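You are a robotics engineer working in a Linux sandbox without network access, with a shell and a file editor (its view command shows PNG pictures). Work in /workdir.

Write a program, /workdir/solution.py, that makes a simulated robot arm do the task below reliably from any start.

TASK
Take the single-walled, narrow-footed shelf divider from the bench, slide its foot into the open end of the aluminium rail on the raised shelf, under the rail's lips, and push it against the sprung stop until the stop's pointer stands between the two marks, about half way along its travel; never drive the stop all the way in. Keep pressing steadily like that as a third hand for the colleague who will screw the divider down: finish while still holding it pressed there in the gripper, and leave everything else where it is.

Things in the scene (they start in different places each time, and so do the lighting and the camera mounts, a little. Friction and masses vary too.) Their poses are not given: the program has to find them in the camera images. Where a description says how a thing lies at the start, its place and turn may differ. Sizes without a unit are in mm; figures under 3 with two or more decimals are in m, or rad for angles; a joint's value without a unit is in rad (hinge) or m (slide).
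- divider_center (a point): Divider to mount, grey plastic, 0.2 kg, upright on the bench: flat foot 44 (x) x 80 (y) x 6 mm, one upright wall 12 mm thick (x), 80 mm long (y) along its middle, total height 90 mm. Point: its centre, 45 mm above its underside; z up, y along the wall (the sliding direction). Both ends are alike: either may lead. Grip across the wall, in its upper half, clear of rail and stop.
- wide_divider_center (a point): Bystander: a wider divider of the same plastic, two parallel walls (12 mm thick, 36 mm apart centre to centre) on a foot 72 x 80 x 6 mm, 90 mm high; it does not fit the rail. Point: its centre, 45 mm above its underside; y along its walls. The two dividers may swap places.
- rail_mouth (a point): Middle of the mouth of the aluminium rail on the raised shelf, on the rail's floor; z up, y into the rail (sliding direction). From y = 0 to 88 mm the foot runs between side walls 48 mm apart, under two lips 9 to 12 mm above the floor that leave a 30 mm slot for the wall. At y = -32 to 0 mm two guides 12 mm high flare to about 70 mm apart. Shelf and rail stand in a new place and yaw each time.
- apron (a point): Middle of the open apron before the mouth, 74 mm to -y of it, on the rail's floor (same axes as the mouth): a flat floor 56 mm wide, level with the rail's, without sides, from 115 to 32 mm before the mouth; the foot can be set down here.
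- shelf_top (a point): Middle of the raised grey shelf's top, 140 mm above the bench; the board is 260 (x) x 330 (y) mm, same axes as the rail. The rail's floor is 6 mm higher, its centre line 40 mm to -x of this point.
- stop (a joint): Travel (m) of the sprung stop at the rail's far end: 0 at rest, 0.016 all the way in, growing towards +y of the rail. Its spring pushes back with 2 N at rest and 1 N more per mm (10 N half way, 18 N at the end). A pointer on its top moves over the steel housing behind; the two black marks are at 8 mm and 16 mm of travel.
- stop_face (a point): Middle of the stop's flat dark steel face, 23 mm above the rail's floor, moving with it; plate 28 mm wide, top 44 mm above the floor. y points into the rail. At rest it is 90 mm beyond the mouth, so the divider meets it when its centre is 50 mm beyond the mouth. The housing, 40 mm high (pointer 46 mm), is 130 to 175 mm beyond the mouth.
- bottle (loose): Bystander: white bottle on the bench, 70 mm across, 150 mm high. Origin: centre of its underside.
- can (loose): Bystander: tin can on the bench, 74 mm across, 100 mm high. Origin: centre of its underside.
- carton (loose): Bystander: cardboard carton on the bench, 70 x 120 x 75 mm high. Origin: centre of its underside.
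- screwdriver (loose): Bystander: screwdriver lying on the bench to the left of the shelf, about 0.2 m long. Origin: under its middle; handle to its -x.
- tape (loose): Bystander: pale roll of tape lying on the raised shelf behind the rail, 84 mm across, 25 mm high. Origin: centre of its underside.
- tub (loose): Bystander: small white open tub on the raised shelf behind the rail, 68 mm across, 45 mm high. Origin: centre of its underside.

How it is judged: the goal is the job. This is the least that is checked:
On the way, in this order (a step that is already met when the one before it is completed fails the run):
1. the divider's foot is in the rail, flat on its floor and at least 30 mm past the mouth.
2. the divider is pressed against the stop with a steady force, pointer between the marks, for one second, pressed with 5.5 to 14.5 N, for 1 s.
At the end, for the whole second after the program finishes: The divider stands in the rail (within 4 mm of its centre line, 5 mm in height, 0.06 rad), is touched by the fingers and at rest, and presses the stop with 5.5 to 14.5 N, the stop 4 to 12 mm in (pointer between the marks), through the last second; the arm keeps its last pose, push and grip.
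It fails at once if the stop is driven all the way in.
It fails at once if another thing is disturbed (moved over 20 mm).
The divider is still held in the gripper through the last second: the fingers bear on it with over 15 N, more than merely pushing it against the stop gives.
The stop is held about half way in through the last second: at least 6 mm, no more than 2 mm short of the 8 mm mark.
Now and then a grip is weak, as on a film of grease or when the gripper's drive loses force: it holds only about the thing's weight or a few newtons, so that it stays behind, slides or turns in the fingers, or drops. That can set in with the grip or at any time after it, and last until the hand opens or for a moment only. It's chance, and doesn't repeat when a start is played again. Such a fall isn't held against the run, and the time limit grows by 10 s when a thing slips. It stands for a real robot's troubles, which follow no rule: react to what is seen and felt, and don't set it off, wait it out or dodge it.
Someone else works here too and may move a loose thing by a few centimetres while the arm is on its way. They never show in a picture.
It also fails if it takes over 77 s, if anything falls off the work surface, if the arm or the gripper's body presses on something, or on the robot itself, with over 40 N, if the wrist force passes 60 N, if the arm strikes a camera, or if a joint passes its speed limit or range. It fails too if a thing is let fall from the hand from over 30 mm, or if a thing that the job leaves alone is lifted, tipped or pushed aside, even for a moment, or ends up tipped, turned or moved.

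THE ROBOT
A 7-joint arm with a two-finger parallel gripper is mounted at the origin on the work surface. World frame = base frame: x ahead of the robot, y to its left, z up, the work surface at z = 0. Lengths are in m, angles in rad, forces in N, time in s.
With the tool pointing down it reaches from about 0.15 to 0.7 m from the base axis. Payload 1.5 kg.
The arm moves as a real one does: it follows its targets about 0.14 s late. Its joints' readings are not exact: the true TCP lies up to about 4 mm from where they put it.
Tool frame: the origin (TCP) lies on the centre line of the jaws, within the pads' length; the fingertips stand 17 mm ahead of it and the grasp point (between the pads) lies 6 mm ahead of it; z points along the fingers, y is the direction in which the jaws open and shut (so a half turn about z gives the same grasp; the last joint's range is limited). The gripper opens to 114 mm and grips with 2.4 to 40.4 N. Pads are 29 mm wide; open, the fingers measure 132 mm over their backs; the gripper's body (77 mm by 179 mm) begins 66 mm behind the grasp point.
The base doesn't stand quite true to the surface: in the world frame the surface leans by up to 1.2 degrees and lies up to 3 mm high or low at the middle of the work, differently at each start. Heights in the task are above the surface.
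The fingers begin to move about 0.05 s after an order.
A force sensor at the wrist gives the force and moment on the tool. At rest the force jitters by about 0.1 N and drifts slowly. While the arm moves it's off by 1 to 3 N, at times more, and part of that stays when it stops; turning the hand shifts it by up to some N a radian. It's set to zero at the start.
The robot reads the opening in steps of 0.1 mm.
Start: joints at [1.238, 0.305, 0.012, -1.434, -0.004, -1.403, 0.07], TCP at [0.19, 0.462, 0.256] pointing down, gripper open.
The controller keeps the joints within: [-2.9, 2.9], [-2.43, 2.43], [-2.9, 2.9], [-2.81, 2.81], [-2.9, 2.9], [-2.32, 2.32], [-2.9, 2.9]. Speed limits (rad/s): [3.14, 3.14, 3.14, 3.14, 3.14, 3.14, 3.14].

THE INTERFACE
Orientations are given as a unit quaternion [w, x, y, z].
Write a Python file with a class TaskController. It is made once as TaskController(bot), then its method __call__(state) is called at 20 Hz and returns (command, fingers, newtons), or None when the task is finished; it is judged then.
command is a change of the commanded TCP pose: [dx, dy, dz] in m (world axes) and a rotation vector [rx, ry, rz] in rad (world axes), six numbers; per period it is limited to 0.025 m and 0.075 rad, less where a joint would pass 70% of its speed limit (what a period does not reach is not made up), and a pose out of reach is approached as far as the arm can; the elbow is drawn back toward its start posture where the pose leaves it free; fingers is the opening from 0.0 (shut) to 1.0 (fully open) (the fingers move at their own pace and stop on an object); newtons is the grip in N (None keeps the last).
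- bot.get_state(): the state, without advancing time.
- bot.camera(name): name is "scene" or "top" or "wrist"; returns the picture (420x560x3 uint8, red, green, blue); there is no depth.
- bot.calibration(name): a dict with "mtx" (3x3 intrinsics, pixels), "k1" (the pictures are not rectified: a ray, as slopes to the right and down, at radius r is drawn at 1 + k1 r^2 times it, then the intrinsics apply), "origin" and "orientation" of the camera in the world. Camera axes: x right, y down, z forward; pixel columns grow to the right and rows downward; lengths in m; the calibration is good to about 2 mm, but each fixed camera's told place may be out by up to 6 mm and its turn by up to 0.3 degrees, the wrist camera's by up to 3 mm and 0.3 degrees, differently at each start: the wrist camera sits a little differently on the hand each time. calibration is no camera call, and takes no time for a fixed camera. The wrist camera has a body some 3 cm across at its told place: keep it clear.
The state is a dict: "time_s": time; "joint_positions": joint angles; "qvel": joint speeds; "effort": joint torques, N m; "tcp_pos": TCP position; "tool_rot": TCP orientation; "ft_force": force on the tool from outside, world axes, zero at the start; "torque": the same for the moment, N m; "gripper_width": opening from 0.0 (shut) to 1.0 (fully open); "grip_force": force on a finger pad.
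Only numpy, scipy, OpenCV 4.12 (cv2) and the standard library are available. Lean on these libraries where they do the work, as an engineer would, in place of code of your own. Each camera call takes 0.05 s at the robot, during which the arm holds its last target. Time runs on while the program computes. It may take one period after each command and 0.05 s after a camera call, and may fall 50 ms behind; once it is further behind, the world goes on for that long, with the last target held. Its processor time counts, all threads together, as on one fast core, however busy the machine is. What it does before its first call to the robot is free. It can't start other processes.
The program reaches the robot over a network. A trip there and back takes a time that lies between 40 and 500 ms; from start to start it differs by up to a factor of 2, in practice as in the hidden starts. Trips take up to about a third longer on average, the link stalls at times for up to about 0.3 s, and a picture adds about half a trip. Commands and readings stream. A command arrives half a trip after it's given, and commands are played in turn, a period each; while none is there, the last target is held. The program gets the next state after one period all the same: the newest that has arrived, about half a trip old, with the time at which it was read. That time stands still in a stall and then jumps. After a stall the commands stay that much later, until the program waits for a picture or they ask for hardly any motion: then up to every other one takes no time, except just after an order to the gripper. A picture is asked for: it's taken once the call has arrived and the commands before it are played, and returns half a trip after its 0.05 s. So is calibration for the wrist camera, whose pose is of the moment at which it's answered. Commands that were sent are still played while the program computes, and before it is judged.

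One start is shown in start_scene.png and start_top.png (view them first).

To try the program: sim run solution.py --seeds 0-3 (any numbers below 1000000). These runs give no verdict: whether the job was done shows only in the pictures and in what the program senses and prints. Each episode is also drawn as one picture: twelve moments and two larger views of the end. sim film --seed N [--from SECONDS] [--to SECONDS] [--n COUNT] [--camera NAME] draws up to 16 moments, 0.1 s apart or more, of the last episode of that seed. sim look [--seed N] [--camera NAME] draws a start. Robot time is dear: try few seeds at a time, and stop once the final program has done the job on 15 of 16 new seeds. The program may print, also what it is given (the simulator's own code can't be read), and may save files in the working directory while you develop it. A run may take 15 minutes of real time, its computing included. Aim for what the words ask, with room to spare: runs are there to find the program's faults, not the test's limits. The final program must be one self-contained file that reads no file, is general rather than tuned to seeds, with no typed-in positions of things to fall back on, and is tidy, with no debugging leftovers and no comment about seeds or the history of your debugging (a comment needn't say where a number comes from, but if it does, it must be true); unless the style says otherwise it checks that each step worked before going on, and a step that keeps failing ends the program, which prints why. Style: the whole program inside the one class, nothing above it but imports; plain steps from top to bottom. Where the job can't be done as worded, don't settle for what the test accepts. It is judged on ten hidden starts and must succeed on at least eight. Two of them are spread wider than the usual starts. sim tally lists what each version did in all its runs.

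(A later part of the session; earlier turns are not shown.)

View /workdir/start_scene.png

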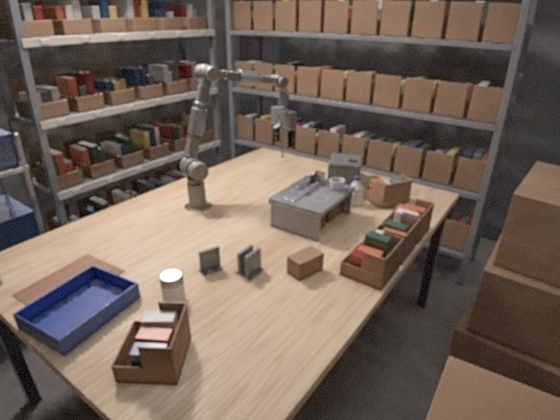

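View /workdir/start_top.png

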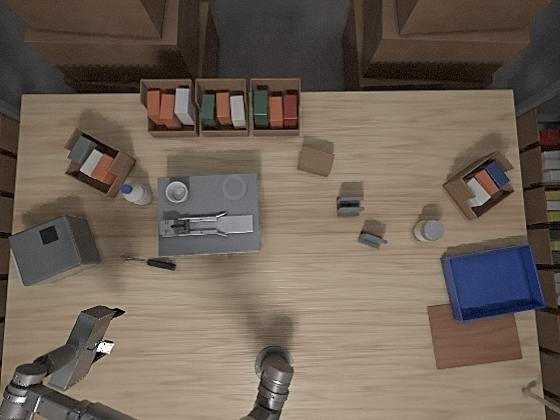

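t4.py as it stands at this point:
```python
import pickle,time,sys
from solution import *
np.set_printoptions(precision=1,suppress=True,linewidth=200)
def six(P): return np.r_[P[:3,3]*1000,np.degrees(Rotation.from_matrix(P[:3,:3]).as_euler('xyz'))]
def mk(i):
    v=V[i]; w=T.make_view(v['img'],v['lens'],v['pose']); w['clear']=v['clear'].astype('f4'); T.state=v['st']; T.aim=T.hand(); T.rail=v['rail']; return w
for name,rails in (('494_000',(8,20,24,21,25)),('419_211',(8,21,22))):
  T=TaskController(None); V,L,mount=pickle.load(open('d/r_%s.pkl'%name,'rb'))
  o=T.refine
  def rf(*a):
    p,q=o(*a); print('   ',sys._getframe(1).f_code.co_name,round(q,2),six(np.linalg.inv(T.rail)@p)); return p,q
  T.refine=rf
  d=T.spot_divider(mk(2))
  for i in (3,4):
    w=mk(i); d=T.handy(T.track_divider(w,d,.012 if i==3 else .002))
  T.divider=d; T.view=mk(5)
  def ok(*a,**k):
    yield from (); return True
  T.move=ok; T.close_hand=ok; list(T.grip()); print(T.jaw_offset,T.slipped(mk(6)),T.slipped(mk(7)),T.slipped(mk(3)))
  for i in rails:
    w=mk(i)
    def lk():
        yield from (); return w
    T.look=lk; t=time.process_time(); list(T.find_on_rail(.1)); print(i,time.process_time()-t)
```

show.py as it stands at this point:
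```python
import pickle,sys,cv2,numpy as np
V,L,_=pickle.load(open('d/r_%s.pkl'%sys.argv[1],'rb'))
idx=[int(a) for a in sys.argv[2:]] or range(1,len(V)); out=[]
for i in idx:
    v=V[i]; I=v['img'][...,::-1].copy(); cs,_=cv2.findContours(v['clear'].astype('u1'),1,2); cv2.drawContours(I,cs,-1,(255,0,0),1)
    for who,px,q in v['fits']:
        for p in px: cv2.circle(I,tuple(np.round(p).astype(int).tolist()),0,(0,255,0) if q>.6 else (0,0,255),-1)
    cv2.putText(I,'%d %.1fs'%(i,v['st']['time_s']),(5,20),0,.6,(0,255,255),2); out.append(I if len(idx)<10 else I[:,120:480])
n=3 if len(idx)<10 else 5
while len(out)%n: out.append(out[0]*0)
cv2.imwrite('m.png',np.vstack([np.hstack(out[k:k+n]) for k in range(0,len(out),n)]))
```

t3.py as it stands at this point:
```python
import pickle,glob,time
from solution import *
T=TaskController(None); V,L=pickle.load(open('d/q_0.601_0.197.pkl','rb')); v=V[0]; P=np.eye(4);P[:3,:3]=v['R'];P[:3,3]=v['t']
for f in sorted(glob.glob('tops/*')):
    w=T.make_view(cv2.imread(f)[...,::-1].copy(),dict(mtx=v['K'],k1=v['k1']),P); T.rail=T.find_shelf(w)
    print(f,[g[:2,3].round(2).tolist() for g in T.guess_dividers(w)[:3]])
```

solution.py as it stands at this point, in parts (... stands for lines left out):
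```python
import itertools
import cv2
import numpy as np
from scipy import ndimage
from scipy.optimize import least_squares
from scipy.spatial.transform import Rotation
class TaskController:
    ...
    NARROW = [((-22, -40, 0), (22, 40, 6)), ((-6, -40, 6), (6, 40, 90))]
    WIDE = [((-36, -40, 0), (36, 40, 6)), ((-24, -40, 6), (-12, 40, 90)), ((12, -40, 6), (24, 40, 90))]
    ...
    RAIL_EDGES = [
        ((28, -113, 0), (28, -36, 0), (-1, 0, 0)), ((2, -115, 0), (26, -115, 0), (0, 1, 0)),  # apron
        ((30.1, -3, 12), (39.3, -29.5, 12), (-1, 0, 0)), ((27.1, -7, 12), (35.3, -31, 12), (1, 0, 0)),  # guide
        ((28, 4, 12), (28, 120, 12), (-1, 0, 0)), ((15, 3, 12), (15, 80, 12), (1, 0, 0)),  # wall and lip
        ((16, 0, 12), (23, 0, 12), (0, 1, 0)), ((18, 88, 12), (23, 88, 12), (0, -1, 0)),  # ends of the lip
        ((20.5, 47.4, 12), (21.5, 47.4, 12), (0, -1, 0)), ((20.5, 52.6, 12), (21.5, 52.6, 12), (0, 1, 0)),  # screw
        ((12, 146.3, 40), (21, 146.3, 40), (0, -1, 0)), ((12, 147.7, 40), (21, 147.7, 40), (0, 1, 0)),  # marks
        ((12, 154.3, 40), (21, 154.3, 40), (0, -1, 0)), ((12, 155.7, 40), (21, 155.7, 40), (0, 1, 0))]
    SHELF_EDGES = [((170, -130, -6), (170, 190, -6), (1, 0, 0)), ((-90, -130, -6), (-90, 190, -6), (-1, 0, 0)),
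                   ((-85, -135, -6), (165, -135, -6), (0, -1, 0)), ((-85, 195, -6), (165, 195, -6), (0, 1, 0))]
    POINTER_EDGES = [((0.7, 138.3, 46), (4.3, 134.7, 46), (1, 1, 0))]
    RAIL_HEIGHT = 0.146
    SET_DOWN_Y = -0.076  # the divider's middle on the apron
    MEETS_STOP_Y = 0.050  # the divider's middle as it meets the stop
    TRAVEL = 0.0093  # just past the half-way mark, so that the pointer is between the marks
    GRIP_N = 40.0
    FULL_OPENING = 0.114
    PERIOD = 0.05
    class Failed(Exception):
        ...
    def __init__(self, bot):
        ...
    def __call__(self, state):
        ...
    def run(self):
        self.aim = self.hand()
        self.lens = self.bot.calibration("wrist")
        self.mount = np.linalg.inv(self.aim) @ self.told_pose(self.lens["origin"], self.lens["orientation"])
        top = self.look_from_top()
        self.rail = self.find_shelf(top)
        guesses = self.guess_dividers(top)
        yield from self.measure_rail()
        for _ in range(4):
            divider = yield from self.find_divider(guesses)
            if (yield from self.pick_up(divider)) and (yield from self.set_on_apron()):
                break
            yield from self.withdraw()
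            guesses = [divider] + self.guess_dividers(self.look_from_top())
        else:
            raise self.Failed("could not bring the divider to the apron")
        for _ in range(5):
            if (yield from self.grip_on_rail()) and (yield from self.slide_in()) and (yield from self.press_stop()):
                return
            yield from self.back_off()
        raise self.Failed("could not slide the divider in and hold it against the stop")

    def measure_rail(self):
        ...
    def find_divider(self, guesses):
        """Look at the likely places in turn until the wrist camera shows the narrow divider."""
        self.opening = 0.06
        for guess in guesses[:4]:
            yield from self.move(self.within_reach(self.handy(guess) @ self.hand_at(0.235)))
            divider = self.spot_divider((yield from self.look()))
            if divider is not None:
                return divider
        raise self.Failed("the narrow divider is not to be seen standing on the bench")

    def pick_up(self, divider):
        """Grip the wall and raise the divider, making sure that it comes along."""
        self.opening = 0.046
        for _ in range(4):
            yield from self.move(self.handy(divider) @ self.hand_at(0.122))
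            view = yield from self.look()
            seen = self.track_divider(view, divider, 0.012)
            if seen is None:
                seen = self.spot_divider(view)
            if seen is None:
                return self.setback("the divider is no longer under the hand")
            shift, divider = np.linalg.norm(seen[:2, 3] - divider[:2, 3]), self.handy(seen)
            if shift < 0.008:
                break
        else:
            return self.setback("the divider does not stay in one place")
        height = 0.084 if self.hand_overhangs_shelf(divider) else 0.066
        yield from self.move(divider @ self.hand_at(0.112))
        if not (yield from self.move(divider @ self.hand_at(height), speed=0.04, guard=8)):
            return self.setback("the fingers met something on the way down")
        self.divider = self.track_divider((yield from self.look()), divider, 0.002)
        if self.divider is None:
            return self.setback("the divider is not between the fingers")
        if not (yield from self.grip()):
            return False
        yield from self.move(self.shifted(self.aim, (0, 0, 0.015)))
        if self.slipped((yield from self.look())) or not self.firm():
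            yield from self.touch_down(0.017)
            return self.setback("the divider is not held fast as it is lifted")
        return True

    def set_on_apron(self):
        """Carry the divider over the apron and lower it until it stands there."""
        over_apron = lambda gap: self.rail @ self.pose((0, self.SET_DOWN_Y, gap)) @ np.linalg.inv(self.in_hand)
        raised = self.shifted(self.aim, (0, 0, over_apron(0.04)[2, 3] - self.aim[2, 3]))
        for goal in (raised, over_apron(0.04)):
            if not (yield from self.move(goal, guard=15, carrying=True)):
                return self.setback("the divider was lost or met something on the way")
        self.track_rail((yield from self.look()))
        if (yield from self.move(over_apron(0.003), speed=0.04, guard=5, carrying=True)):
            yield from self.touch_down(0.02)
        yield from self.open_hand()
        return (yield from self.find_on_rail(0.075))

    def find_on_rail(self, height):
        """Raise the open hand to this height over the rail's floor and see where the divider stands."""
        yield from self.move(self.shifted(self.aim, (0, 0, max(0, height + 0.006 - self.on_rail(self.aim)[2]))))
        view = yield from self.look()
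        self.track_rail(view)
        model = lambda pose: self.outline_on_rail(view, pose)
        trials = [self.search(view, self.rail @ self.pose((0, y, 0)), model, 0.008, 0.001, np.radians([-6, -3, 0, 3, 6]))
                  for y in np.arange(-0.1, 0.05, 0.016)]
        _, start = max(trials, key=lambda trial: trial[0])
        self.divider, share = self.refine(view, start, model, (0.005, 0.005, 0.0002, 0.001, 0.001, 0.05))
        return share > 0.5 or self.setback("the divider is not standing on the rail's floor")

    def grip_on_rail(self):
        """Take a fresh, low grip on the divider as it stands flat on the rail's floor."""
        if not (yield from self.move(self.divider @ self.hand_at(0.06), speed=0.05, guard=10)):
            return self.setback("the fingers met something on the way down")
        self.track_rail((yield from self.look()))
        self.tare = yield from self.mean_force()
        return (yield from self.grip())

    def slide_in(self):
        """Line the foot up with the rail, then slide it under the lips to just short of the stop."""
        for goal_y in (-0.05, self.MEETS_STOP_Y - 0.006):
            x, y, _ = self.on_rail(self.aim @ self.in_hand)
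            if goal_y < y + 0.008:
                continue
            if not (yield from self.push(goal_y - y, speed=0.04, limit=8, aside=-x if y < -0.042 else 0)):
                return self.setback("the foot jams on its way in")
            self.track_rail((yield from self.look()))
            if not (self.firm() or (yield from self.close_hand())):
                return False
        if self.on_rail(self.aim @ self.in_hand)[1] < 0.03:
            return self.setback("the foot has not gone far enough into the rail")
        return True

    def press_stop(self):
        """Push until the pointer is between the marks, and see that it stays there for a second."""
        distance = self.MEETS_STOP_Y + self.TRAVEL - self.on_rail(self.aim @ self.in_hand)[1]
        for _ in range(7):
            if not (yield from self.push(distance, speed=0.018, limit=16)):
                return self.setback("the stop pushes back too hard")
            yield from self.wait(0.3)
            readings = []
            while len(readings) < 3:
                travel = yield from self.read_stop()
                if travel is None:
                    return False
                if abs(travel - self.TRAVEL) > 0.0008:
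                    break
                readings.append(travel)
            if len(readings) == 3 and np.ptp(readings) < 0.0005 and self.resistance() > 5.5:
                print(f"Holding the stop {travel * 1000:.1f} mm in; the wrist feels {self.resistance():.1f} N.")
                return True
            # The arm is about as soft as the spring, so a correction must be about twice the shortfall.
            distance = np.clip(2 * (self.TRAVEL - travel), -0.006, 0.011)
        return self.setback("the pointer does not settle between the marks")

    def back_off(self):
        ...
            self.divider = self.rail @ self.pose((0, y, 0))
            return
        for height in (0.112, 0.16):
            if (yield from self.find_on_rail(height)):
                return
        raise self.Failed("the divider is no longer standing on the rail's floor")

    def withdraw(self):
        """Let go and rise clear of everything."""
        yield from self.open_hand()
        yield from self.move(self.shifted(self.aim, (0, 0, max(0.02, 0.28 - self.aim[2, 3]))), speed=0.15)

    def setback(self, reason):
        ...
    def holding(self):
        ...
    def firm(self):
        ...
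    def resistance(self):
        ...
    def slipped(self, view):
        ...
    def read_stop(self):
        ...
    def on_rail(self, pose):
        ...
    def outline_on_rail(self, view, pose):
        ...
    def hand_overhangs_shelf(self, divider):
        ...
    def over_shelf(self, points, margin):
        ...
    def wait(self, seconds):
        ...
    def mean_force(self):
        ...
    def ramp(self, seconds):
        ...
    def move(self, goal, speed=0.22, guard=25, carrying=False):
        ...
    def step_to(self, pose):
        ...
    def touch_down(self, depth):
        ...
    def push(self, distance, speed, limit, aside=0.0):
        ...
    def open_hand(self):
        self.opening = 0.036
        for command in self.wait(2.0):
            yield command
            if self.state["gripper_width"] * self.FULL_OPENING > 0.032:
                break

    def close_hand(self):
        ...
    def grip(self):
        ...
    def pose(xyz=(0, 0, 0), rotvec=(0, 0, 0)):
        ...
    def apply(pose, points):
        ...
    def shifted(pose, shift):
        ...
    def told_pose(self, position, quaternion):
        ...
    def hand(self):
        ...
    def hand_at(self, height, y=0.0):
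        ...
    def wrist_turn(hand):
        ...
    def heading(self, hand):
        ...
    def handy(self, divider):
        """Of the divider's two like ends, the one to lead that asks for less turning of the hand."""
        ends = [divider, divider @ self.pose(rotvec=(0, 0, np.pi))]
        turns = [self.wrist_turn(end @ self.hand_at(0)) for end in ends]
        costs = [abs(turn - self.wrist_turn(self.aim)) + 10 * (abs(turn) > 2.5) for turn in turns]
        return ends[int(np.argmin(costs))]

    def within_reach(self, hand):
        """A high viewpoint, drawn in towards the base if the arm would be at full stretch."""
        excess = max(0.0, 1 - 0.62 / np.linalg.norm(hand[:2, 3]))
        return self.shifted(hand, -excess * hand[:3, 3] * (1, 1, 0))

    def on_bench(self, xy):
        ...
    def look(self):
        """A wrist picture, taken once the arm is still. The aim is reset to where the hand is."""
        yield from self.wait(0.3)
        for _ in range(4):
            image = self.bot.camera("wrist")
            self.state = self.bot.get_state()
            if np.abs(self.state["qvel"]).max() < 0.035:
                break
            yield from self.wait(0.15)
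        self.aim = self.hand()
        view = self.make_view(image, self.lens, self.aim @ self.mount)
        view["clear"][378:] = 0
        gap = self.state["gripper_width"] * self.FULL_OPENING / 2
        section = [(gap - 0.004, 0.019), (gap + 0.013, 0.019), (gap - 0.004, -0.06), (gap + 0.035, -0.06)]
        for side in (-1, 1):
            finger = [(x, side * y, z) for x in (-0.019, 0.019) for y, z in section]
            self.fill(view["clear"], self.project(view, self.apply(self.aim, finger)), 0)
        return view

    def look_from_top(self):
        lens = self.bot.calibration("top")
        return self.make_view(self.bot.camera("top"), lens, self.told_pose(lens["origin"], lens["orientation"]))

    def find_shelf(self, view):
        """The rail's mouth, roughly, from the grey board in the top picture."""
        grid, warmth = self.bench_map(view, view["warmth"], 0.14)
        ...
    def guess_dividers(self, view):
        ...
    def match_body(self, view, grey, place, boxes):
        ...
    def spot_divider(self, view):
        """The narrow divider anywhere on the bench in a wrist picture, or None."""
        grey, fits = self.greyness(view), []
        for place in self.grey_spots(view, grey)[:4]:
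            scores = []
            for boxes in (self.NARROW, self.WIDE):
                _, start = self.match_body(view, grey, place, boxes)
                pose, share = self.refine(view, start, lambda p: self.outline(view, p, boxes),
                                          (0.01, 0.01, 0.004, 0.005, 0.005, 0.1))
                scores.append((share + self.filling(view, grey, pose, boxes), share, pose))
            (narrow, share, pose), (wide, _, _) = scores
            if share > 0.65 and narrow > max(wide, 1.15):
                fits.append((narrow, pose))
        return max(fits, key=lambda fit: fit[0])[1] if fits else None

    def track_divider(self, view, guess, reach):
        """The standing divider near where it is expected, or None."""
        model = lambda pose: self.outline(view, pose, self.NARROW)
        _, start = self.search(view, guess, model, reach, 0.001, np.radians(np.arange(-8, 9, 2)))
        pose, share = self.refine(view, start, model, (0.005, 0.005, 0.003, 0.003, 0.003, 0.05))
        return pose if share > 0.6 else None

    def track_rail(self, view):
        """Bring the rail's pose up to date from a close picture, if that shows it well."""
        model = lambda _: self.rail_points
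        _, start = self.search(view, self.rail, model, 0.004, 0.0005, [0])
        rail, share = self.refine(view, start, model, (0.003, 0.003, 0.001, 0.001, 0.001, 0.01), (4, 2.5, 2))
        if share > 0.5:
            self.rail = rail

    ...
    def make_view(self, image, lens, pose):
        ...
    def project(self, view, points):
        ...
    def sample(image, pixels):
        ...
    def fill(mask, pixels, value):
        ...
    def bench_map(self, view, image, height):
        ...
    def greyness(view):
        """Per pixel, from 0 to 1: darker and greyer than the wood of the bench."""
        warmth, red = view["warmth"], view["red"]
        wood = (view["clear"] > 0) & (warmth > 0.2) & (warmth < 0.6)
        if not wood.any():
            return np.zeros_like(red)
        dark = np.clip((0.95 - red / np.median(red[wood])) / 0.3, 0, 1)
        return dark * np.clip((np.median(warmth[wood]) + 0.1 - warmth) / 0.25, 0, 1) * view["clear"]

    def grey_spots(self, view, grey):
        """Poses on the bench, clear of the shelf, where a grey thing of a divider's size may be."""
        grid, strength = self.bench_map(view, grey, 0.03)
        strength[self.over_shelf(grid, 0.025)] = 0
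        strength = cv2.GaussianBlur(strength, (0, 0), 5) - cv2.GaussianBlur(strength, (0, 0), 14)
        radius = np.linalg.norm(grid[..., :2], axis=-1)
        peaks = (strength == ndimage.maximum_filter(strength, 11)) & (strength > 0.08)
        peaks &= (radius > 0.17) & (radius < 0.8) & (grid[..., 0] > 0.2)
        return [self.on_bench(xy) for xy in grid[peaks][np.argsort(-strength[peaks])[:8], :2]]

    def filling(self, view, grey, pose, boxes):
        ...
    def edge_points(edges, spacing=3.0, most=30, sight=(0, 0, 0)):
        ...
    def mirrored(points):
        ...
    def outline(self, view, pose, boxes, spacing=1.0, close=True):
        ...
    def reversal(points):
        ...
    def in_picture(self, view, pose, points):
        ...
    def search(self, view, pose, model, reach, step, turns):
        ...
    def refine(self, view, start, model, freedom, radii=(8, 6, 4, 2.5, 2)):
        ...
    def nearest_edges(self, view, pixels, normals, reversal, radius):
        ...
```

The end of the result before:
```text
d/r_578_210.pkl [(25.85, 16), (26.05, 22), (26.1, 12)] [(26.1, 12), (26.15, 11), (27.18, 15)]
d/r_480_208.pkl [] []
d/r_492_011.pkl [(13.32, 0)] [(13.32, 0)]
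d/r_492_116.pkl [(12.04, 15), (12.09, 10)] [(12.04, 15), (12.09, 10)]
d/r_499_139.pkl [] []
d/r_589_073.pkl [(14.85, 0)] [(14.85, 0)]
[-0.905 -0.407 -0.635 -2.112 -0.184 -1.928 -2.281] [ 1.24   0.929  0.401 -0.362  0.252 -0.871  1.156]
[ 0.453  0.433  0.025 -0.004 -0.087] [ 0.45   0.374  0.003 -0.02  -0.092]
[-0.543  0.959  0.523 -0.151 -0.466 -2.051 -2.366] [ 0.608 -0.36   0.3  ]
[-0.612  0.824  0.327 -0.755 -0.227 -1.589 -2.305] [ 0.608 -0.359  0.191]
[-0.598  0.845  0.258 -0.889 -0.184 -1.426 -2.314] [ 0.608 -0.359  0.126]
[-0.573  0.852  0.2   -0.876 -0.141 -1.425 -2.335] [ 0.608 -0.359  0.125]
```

```bash
cd /workdir; python3 - <<'E'
s=open('solution.py').read()
def rep(a,b):
    global s
    assert s.count(a)==1,a
    s=s.replace(a,b)
def between(a,b,new):
    global s
    i=s.index(a); j=s.index(b,i); s=s[:i]+new+s[j:]
rep("""            yield from self.withdraw()
            guesses = [divider] + self.guess_dividers(self.look_from_top())
""","""            guesses = [self.on_bench(self.hand()[:2, 3]), divider] + guesses
            yield from self.withdraw()
""")
rep("self.hand_at(0.235)","self.hand_at(0.255)")
rep("        self.opening = 0.06\n","        self.opening = 0.08\n")
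between("    def set_on_apron","    def grip_on_rail",'''    def set_on_apron(self):
        """Carry the divider over the apron and lower it until it stands there."""
        over_apron = lambda gap: self.rail @ self.pose((0, self.SET_DOWN_Y, gap)) @ np.linalg.inv(self.in_hand)
        raised = self.within_reach(self.shifted(self.aim, (0, 0, over_apron(0.04)[2, 3] - self.aim[2, 3])))
        for goal in (raised, over_apron(0.04)):
            if not (yield from self.move(goal, guard=15, carrying=True)):
                self.setback("the divider was lost or met something on the way")
                if self.holding():
                    raise self.Failed("the way to the apron is blocked")
                return self.over_shelf(self.hand()[:3, 3], 0) and (yield from self.find_on_rail())
        self.track_rail((yield from self.look()))
        if (yield from self.move(over_apron(0.003), speed=0.04, guard=5, carrying=True)):
            yield from self.touch_down(0.02)
        return (yield from self.let_go_on_rail())

    def let_go_on_rail(self):
        """Open the hand and work out where the divider is left standing."""
        held = self.holding()
        yield from self.open_hand()
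        if not held:
            return (yield from self.find_on_rail())
        view = yield from self.look()
        self.track_rail(view)
        x, y, _ = self.on_rail(self.aim @ self.in_hand)
        if y > -0.03:
            self.divider = self.rail @ self.pose((0, y, 0))
            return True
        self.divider, share = self.match_on_rail(view, x, [y], 0.003)
        return share > 0.55 or (yield from self.find_on_rail())

    def find_on_rail(self):
        """Raise the open hand until the whole divider is in view, and look for it all along the rail."""
        yield from self.open_hand()
        for height in (0.125, 0.17):
            rise = max(0, height - self.on_rail(self.aim)[2])
            yield from self.move(self.shifted(self.aim, (0, 0, rise)))
            view = yield from self.look()
            self.track_rail(view)
            self.divider, share = self.match_on_rail(view, 0, np.arange(-0.1, 0.05, 0.016), 0.008)
            if share > 0.5:
                return True
        return self.setback("the divider is not standing on the rail's floor")

''')
rep('''        if not (yield from self.move(self.divider @ self.hand_at(0.06), speed=0.05, guard=10)):
            return self.setback("the fingers met something on the way down")
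''','''        grasp = self.divider @ self.hand_at(0.06)
        drop = self.aim[2, 3] - grasp[2, 3]
        for goal in ([self.shifted(grasp, (0, 0, drop))] if drop > 0.035 else []) + [grasp]:
            if not (yield from self.move(goal, speed=0.05, guard=10)):
                return self.setback("the fingers met something on the way down")
''')
rep('''            if not (yield from self.push(goal_y - y, speed=0.04, limit=8, aside=-x if y < -0.042 else 0)):
                return self.setback("the foot jams on its way in")
            self.track_rail((yield from self.look()))
''','''            free = yield from self.push(goal_y - y, speed=0.04, limit=8, aside=-x if y < -0.042 else 0)
            self.track_rail((yield from self.look()))
            if not free:
                at_stop = self.on_rail(self.aim @ self.in_hand)[1] > 0.03
                return at_stop or self.setback("the foot jams on its way in")
''')
rep('''        distance = self.MEETS_STOP_Y + self.TRAVEL - self.on_rail(self.aim @ self.in_hand)[1]
''','''        distance = self.MEETS_STOP_Y + self.TRAVEL - self.on_rail(self.aim @ self.in_hand)[1]
        if self.resistance() > 5:
            distance = 0.0
''')
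between("        self.track_rail((yield from self.look()))\n        held, y","    def withdraw",'''        yield from self.wait(0.3)
        if not (yield from self.let_go_on_rail()):
            raise self.Failed("the divider has left the rail")

''')
rep("self.opening = 0.036\n","self.opening = max(self.opening, 0.036)\n")
rep("abs(turn) > 2.5","abs(turn) > 2.65")
rep('''        """A high viewpoint, drawn in towards the base if the arm would be at full stretch."""
        excess = max(0.0, 1 - 0.62 / np.linalg.norm(hand[:2, 3]))''','''        """A high pose, drawn in towards the base if the arm would be at full stretch."""
        reach = np.sqrt(0.775 ** 2 - (hand[2, 3] + 0.075) ** 2)
        excess = max(0.0, 1 - reach / np.linalg.norm(hand[:2, 3]))''')
rep('''            if share > 0.65 and narrow > max(wide, 1.15):''','''            pixels, _ = self.in_picture(view, pose, self.outline(view, pose, self.NARROW))
            if share > 0.6 and narrow > max(wide, 1.25) and self.sample(view["clear"], pixels).mean() > 0.75:''')
rep("    def track_rail(self","""    def match_on_rail(self, view, x, ys, reach):
        \"\"\"The best fit of a divider standing on the rail's floor near one of these places, and its share.\"\"\"
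        model = lambda pose: self.outline_on_rail(view, pose)
        turns = np.radians([-4, -2, 0, 2, 4])
        trials = [self.search(view, self.rail @ self.pose((x, y, 0)), model, reach, 0.001, turns) for y in ys]
        starts = sorted(trials, key=lambda trial: -trial[0])[:3]
        fits = [self.refine(view, start, model, (0.002, 0.002, 0.0002, 0.001, 0.001, 0.03), (4, 2.5, 2))
                for _, start in starts]
        return max(fits, key=lambda fit: fit[1])

    def track_rail(self""")
rep("    def look_from_top(self):\n","    def look_from_top(self):\n")
open('solution.py','w').write(s)
E
cat > t4.py <<'E'
import pickle,time,sys,glob
from solution import *
np.set_printoptions(precision=1,suppress=True,linewidth=200)
def six(P): return np.r_[P[:3,3]*1000,np.degrees(Rotation.from_matrix(P[:3,:3]).as_euler('xyz'))]
def mk(i):
    v=V[i]; w=T.make_view(v['img'],v['lens'],v['pose']); w['clear']=v['clear'].astype('f4'); T.state=v['st']; T.aim=T.hand(); T.rail=v['rail']; return w
for f in glob.glob('d/r_*.pkl')+glob.glob('old/*.pkl'):
  T=TaskController(None); V,L,mount=pickle.load(open(f,'rb')); print(f)
  of=T.filling
  for i,v in enumerate(V):
    who=[a[0] for a in v['fits']]
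    if 'spot_divider' in who or (i==3):
        w=mk(i); d=T.spot_divider(w); print('  spot',i,None if d is None else (six(d),round(T.filling(w,T.greyness(w),d,T.NARROW),2)))
    if 'find_on_rail' in who or ('track_rail' in who and 'grip' not in who and v['st']['gripper_width']<.2 and i<9):
        w=mk(i); T.track_rail(w); x,y,z=T.on_rail(T.aim)
        if v['st']['gripper_width']<.2: continue
        p,q=T.match_on_rail(w,x,[y],.003); p2,q2=T.match_on_rail(w,0,np.arange(-0.1, 0.05, 0.016),.008)
        print('  rail',i,np.array([x,y,z])*1e3,T.on_rail(p)*1e3,round(q,2),T.on_rail(p2)*1e3,round(q2,2))
E
python3 t4.py
```

```text
d/r_578_210.pkl
  spot 2 (array([ 646.9, -287.8,   -0. ,    0.7,    1.5,   48.7]), 0.81)
  spot 3 (array([ 647.4, -288.1,    1.2,    0.8,    1.4,   48.9]), 0.78)
  rail 8 [ -0.  -76.7  80.5] [  0.8 -75.5  -0.1] 0.84 [  0.9 -75.5  -0.2] 0.83
d/r_480_208.pkl
  spot 2 (array([ 432.9, -265.6,   -1. ,    0.4,   -0.5,    9.7]), 0.74)
  spot 3 (array([ 433.4, -264.7,   -8.3,    0.9,   -0. ,   10.1]), 0.78)
  rail 8 [  2.4 -75.8  80.9] [  0.3 -75.7  -0. ] 0.76 [  0.3 -75.6   0. ] 0.75
d/r_492_011.pkl
  spot 2 (array([ 408.4, -292.7,    2.8,    1.2,   -0.6,  132.3]), 0.67)
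  spot 3 (array([ 408.6, -293.3,    2.8,    1.3,   -1. ,  131.9]), 0.72)
  rail 8 [  1.2 -75.6  80.7] [ -0.3 -75.4  -0.2] 0.71 [ -0.3 -75.5  -0. ] 0.74
  spot 10 None
  spot 11 None
  spot 12 None
  spot 13 None
  spot 14 None
  spot 16 None
  spot 17 None
  spot 18 None
  spot 19 None
d/r_492_116.pkl
  spot 2 (array([ 633.4, -207.3,    3.9,    0.7,    0. ,  140.2]), 0.64)
  spot 3 (array([ 634.2, -207.8,    4.8,    0.4,    0.3,  139.7]), 0.68)
  rail 9 [  0.1 -76.2  80.7] [  0.  -73.9  -0.1] 0.65 [  0.  -74.   -0.2] 0.68
d/r_499_139.pkl
  spot 2 (array([ 359.9, -222. ,    0.6,    0.2,    0.3,   62. ]), 0.74)
  spot 3 (array([ 359.1, -222. ,   -0.5,    0.6,   -0.4,   61.9]), 0.61)
  rail 8 [ -0.8 -74.9  80.5] [ -1.  -74.4  -0.1] 0.74 [ -1.1 -74.4  -0.1] 0.74
d/r_589_073.pkl
  spot 2 (array([ 446.3, -253.1,   -2.6,    0.1,    0.6,   22.3]), 0.82)
  spot 3 (array([ 446.6, -252.3,   -2.8,   -0. ,    0.7,   21.9]), 0.78)
  rail 8 [ -0.5 -74.9  80.4] [  0.6 -74.4  -0. ] 0.74 [  0.6 -74.4  -0.1] 0.76
old/r_494_000.pkl
  spot 2 (array([ 392.8, -217. ,   -4. ,   -0.3,    0.5,   97.3]), 0.84)
  spot 3 (array([ 392.1, -217.6,   -7.8,   -0.4,    0.1,   97.3]), 0.69)
  rail 8 [ -1.6 -75.3  87.7] [  1.5 -76.6  -0.1] 0.78 [  1.5 -76.6  -0.1] 0.81
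  rail 20 [ -1.1  52.3 118.2] [ 0.8 55.7 -0. ] 0.51 [ 1.  32.2  0. ] 0.71
  rail 24 [  1.4  41.5 118. ] [ 2.3 37.3 -0.1] 0.65 [ 2.3 37.2 -0.1] 0.63
old/r_419_211.pkl
  spot 2 (array([ 362.9, -306.4,   -6.5,    0.6,    0.1,   87.6]), 0.82)
  spot 3 (array([ 363.2, -306.2,   -5.8,    0.9,    0.1,   88. ]), 0.85)
  rail 8 [  0.9 -77.9  81.4] [  0.2 -76.4  -0.1] 0.82 [  0.1 -76.4  -0.2] 0.82
  rail 21 [ -1.5  53.8 118. ] [-0.7 52.4 -0. ] 0.61 [-0.6 43.1 -0. ] 0.71
```

```bash
cd /workdir; python3 - <<'E'
s=open('solution.py').read()
a="        height = 0.084 if self.hand_overhangs_shelf(divider) else 0.066\n"
assert a in s
s=s.replace(a,"""        height = 0.066
        if self.hand_overhangs_shelf(divider):
            height = 0.084 + self.on_bench(divider[:2, 3])[2, 3] - divider[2, 3]
""")
open('solution.py','w').write(s)
E
cat solution.py devtail.py > dev.py; mv d/r_* old; for s in 25 27 37 6 17 5; do sim run dev.py --seeds $s | grep -v -E "drawn|^1 run|printed"; done; grep -E "SETBACK|match_on|grip " d/r_*.txt | cut -c1-100
```

```text
seed 25: ran (36.7 s, 1.31 s of it while the program computed)
  peaks (forces smoothed over 0.04 s; joint_speed as a share of its limit): {'wrist_N': 13.17, 'joint_speed': 0.4}
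    log 492_011
    Holding the stop 9.2 mm in; the wrist feels 12.3 N.
seed 27: ran (37.75 s, 1.4 s of it while the program computed)
  peaks (forces smoothed over 0.04 s; joint_speed as a share of its limit): {'wrist_N': 12.54, 'joint_speed': 0.39}; upsets: ['divider was moved 32 mm at 6.3 s']
    log 503_015
    13.2 s: the fingers have no firm hold on the wall.
    Holding the stop 9.1 mm in; the wrist feels 11.9 N.
seed 37: ran (36.31 s, 1.27 s of it while the program computed)
  peaks (forces smoothed over 0.04 s; joint_speed as a share of its limit): {'wrist_N': 14.27, 'joint_speed': 0.39}
    log 555_199
    Holding the stop 9.3 mm in; the wrist feels 13.4 N.
seed 6: ran (26.77 s, 1.61 s of it while the program computed)
  peaks (forces smoothed over 0.04 s; joint_speed as a share of its limit): {'wrist_N': 1.1, 'joint_speed': 0.39}
    log 466_032
    Gave up: the narrow divider is not to be seen standing on the bench.
seed 17: ran (36.95 s, 1.14 s of it while the program computed)
  peaks (forces smoothed over 0.04 s; joint_speed as a share of its limit): {'wrist_N': 13.39, 'joint_speed': 0.36}
    log 554_096
    Holding the stop 9.2 mm in; the wrist feels 13.0 N.
seed 5: ran (37.54 s, 1.38 s of it while the program computed)
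  peaks (forces smoothed over 0.04 s; joint_speed as a share of its limit): {'wrist_N': 13.12, 'joint_speed': 0.31}
    log 595_146
    Holding the stop 9.0 mm in; the wrist feels 12.8 N.
d/r_492_011.txt:13.47      grip 0.94 onrail [ -66.9 -279.3 -149.2    0.1    1.3  -45.9] 
d/r_492_011.txt:21.97      match_on_rail 0.77 world [485.7 -86.9 147.9  -0.7   1.4  -2.1] 
d/r_492_011.txt:24.05      grip 0.78 onrail [ -0.3 -74.3   0.5  -0.   -0.    0.5] 
d/r_503_015.txt:13.21 SETBACK the fingers have no firm hold on the wall
d/r_503_015.txt:14.60      grip 0.78 onrail [  15.2 -233.8 -145.3    0.1    0.4  -57.5] 
d/r_503_015.txt:22.46      match_on_rail 0.73 world [491.  -89.1 145.6   0.8  -0.4  -3.5] 
d/r_503_015.txt:24.86      grip 0.64 onrail [  0.6 -76.   -0.5   0.    0.    0.4] 
d/r_554_096.txt:13.11      grip 0.68 onrail [-104.6 -343.8 -150.5    0.4    0.3  -76.8] 
d/r_554_096.txt:21.45      match_on_rail 0.77 world [551.9  14.1 149.1   0.5  -0.1  -2.8] 
d/r_554_096.txt:23.43      grip 0.81 onrail [  0.1 -75.7  -0.1   0.   -0.1   0.1] 
d/r_555_199.txt:12.12      grip 0.86 onrail [  -1.3 -551.4 -148.7    0.5    0.4  -12.5] 
d/r_555_199.txt:20.12      match_on_rail 0.75 world [556.2 126.5 139.1  -1.3   0.3   7.5] 
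d/r_555_199.txt:22.31      grip 0.98 onrail [  0.2 -71.   -0.2  -0.   -0.1   0.9] 
d/r_595_146.txt:12.90      grip 0.94 onrail [ -54.5 -504.  -149.2   -0.5    0.5  -52.5] 
d/r_595_146.txt:21.12      match_on_rail 0.62 world [586.1  69.  144.4   0.9  -0.1  -5. ] 
d/r_595_146.txt:23.28      grip 0.65 onrail [  1.4 -76.4   0.3   0.   -0.1   0.2]
```

```bash
cd /workdir; cat d/r_466_032.txt | cut -c1-120; python3 show.py 466_032 0 2 3 4 5
```

View /workdir/m.png

```text
 4.42 look 1 [472.7  65.5 372.3 179.7  -0.   85.8] err [ 3.8 -1.5  0.3] F [-0.7  0.3 -0. ] w 114.0 g 0.0 q7 -1.32 qv 0.0
 4.42      measure_rail 0.96 world [466.7  31.8 152.1   0.4   0.8  -2.6] 
 6.71 look 2 [415.  405.  261.1 180.    0.  106. ] err [-0.  -0.   0.1] F [-1.7  0.1  0. ] w 80.0 g 0.0 q7 -0.98 qv 0.01
 6.71      spot_divider 0.50 onrail [ 103.6  397.  -145.9   -0.1    0.    21.3] 
 6.71      spot_divider 0.36 onrail [ 109.   400.2 -148.1   -0.1   -0.2   91.3] 
 6.71      spot_divider 0.53 onrail [ -72.7  384.5 -142.7   -0.2   -0.6   19.4] 
 6.71      spot_divider 0.34 onrail [ -82.6  380.5 -155.5   -0.1    0.4   16.6] 
11.81 look 3 [ 346.8 -257.9  260.8 -180.    -0.    86. ] err [-0.2  0.1 -0.2] F [-0.8  0.1  0.2] w 80.0 g 0.0 q7 -2.12 q
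11.81      spot_divider 0.81 onrail [ -72.7 -292.9 -146.9   -0.4   -0.1   -5.1] 
11.81      spot_divider 0.78 onrail [ -91.3 -291.2 -146.2    0.4   -0.2  175.2] 
17.67 look 4 [ 370.8  591.8  261.  -180.    -0.  -164. ] err [-0.  0. -0.] F [-3.3 -3.1 -0.1] w 80.0 g 0.0 q7 -2.27 qv 0
17.67      spot_divider 0.52 onrail [ -91.2  405.9 -140.    -0.3    0.1   10.7] 
17.67      spot_divider 0.45 onrail [ -40.8  393.6 -159.6   -0.5    0.   107.4] 
17.67      spot_divider 0.00 onrail [ 178.7  370.7 -145.8    0.     0.    20. ] 
17.67      spot_divider 0.35 onrail [ 140.   321.3 -145.9    0.    -0.   168.4] 
17.67      spot_divider 0.52 onrail [  47.6  401.  -148.4   -0.1   -0.     6.6] 
17.67      spot_divider 0.44 onrail [  58.6  407.7 -145.5   -0.1    0.     5.2] 
25.31 look 5 [ 316.6 -622.5  261.   180.     0.    16. ] err [ 0. -0.  0.] F [ 1.7 -1.8  0.1] w 80.0 g 0.0 q7 -1.35 qv 0
25.31      spot_divider 0.63 onrail [-112.3 -686.6 -151.5    0.3    0.4  102.1] 
25.31      spot_divider 0.63 onrail [-108.4 -699.3 -141.4    2.9    0.1  101.8]
```

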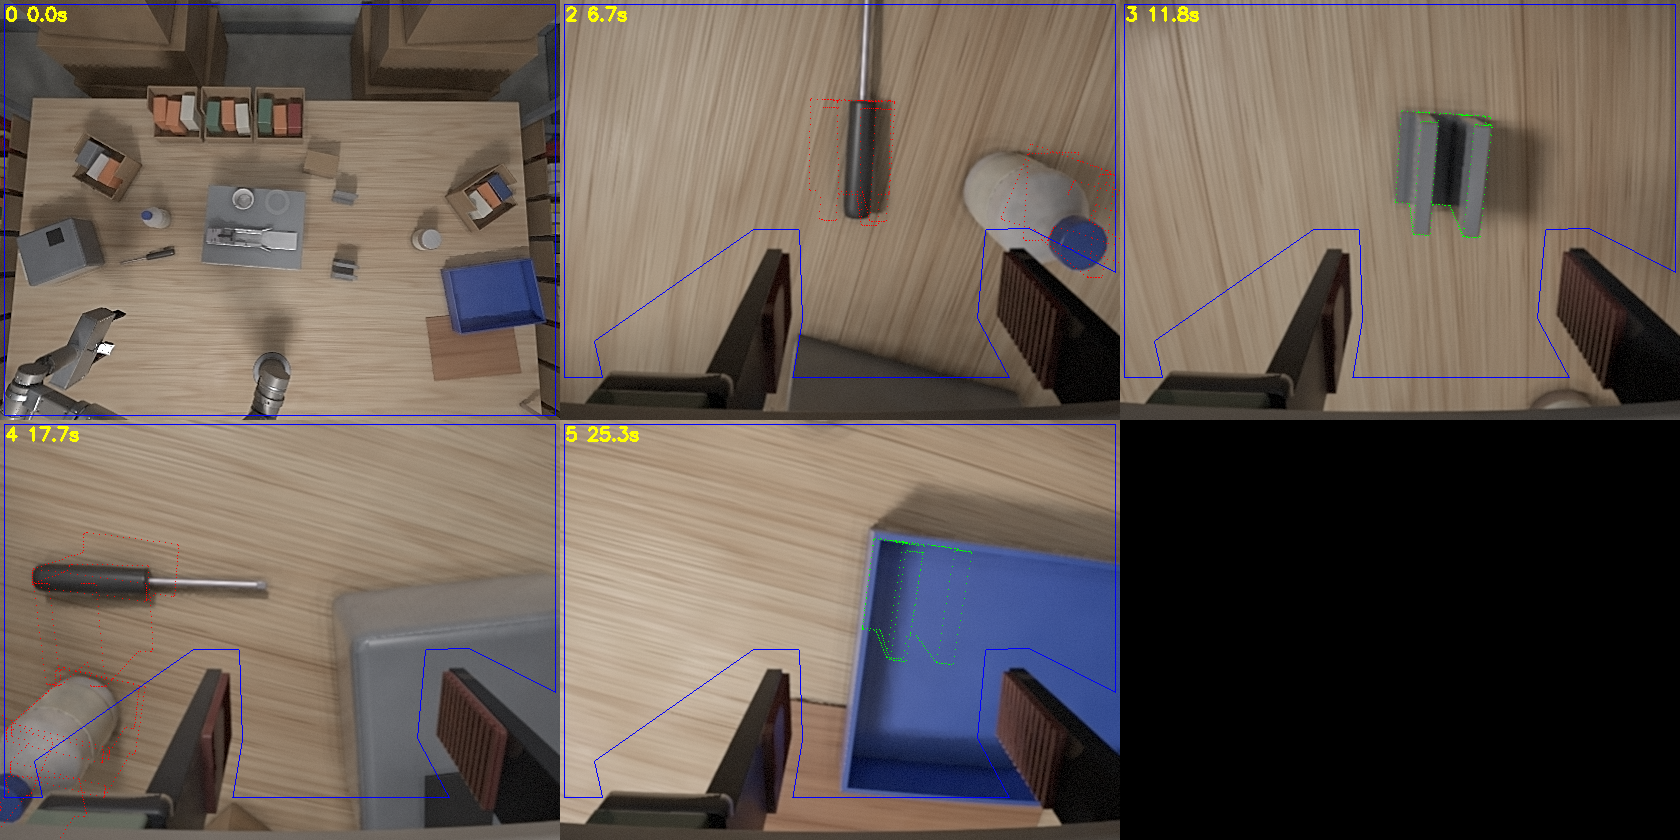

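```bash
cd /workdir; for s in $(seq 40 93); do f=$(sim look --seed $s --camera top | awk '{print $2}'); mv $f tops/$s.png; done
python3 - <<'E'
s=open('solution.py').read()
a=s[s.index("        dark = np.clip((0.95"):s.index("    def grey_spots")]
s=s.replace(a,'''        cool = (np.median(warmth[wood]) - warmth) / 0.2
        dark = 1 - red / np.median(red[wood])
        return np.clip(cool + 1.2 * dark.clip(-1, 0.5) - 0.15, 0, 1) * (warmth > -0.3) * view["clear"]

''').replace("darker and greyer than the wood of the bench.","greyer than the wood. Colour bleeds into small dark things, so darkness counts too.")
open('solution.py','w').write(s)
E
cat > t3.py <<'E'
import pickle,glob,time
from solution import *
T=TaskController(None); V,L=pickle.load(open('d/q_0.601_0.197.pkl','rb')); v=V[0]; P=np.eye(4);P[:3,:3]=v['R'];P[:3,3]=v['t']; out=[]; G=[]
for f in sorted(glob.glob('tops/*')):
    I=cv2.imread(f); w=T.make_view(I[...,::-1].copy(),dict(mtx=v['K'],k1=v['k1']),P); T.rail=T.find_shelf(w)
    g=T.guess_dividers(w)
    for k,p in enumerate(g[:4]):
        u=T.project(w,T.apply(p,(0,0,.04))).astype(int); cv2.circle(I,tuple(u.tolist()),18,[(0,0,255),(0,255,255),(0,255,0),(255,0,0)][k],2 if k==0 else 1)
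    cv2.putText(I,f[5:-4],(250,300),0,.6,(255,255,255),2); out.append(I[150:310,245:435])
cv2.imwrite('m.png',np.vstack([np.hstack(out[k:k+10]) for k in range(0,90,10)]))
E
python3 t3.py
cat > t5.py <<'E'
import pickle,glob,sys
from solution import *
for f in glob.glob('d/r_*.pkl')+glob.glob('old/*.pkl'):
  T=TaskController(None); V,L,mount=pickle.load(open(f,'rb'))
  for i,v in enumerate(V):
    if 'spot_divider' in [a[0] for a in v['fits']] or i==3:
        w=T.make_view(v['img'],v['lens'],v['pose']); w['clear']=v['clear'].astype('f4'); T.rail=v['rail']; grey=T.greyness(w); o=[]
        for place in T.grey_spots(w,grey)[:4]:
            r=[]
            for B in (T.NARROW,T.WIDE):
                _,st=T.match_body(w,grey,place,B); p,q=T.refine(w,st,lambda p:T.outline(w,p,B),(0.01, 0.01, 0.004, 0.005, 0.005, 0.1))
                r+=[q,T.filling(w,grey,p,B),T.sample(w['clear'],T.in_picture(w,p,T.outline(w,p,B))[0]).mean()]
            if r[2]>.7: o.append('%.2f %.2f v%.2f / %.2f %.2f'%tuple(r[:5]))
        print(f[-11:-4],i,' | '.join(o),'=>',T.spot_divider(w) is not None)
E
python3 t5.py
```

View /workdir/m.png

```text
555_199 2 0.59 0.58 v0.93 / 0.64 0.68 | 0.66 0.86 v1.00 / 0.48 0.54 => True
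555_199 3 0.89 0.88 v0.95 / 0.43 0.45 => True
595_146 2 0.85 0.50 v0.78 / 0.97 0.78 | 0.93 0.87 v1.00 / 0.44 0.53 => True
595_146 3 0.66 0.50 v0.80 / 0.71 0.66 | 0.86 0.87 v0.94 / 0.44 0.43 => True
492_011 2 0.95 0.83 v1.00 / 0.49 0.61 | 0.65 0.57 v0.81 / 0.76 0.78 => True
492_011 3 0.84 0.83 v0.94 / 0.49 0.40 => True
503_015 2 0.74 0.81 v1.00 / 0.32 0.40 | 0.57 0.13 v1.00 / 0.49 0.05 => True
503_015 3 0.74 0.85 v0.95 / 0.47 0.27 => True
466_032 2 0.37 0.37 v1.00 / 0.46 0.46 | 0.56 0.51 v1.00 / 0.38 0.26 => False
466_032 3 0.51 0.59 v1.00 / 0.79 0.90 => False
466_032 4 0.54 0.20 v0.72 / 0.42 0.47 | 0.52 0.43 v1.00 / 0.45 0.09 => False
466_032 5 0.56 0.06 v1.00 / 0.42 0.04 => False
554_096 2 0.76 0.57 v1.00 / 0.91 0.88 | 0.75 0.85 v1.00 / 0.37 0.54 => True
554_096 3 0.74 0.83 v0.94 / 0.54 0.43 => True
578_210 2 0.71 0.85 v0.85 / 0.48 0.51 => True
578_210 3 0.83 0.83 v0.95 / 0.49 0.42 => True
480_208 2 0.77 0.78 v0.89 / 0.56 0.51 => True
480_208 3 0.81 0.82 v0.94 / 0.55 0.46 => True
492_011 2 0.89 0.83 v1.00 / 0.55 0.59 | 0.71 0.58 v0.79 / 0.74 0.77 | 0.27 0.32 v0.82 / 0.44 0.39 => True
492_011 3 0.83 0.82 v0.93 / 0.49 0.41 => True
492_011 10 0.71 0.52 v0.85 / 0.65 0.78 => False
492_011 11 0.56 0.39 v1.00 / 0.40 0.26 => False
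492_011 12  => False
492_011 13 0.56 0.06 v1.00 / 0.55 0.03 => False
492_011 14 0.69 0.80 v0.96 / 0.74 0.73 => True
492_011 16 0.46 0.36 v1.00 / 0.73 0.90 => False
492_011 17 0.61 0.57 v1.00 / 0.70 0.85 => False
492_011 18 0.38 0.26 v0.83 / 0.36 0.41 | 0.53 0.38 v1.00 / 0.30 0.27 => False
492_011 19 0.60 0.42 v1.00 / 0.83 0.89 => False
492_116 2 0.88 0.78 v1.00 / 0.41 0.36 | 0.34 0.06 v0.84 / 0.24 0.07 | 0.27 0.06 v0.78 / 0.23 0.04 => True
492_116 3 0.87 0.79 v0.95 / 0.31 0.39 => True
499_139 2 0.88 0.89 v1.00 / 0.47 0.45 => True
499_139 3 0.82 0.86 v0.93 / 0.31 0.11 => True
494_000 2 0.82 0.90 v1.00 / 0.34 0.46 | 0.41 0.32 v0.89 / 0.36 0.35 => True
494_000 3 0.75 0.83 v0.93 / 0.65 0.35 => True
589_073 2 0.86 0.90 v1.00 / 0.47 0.50 | 0.63 0.77 v1.00 / 0.74 0.83 | 0.55 -0.06 v0.75 / 0.52 -0.11 => True
589_073 3 0.75 0.86 v0.94 / 0.47 0.45 => True
419_211 2 0.91 0.85 v1.00 / 0.57 0.56 => True
419_211 3 0.87 0.87 v0.95 / 0.38 0.41 => True
```

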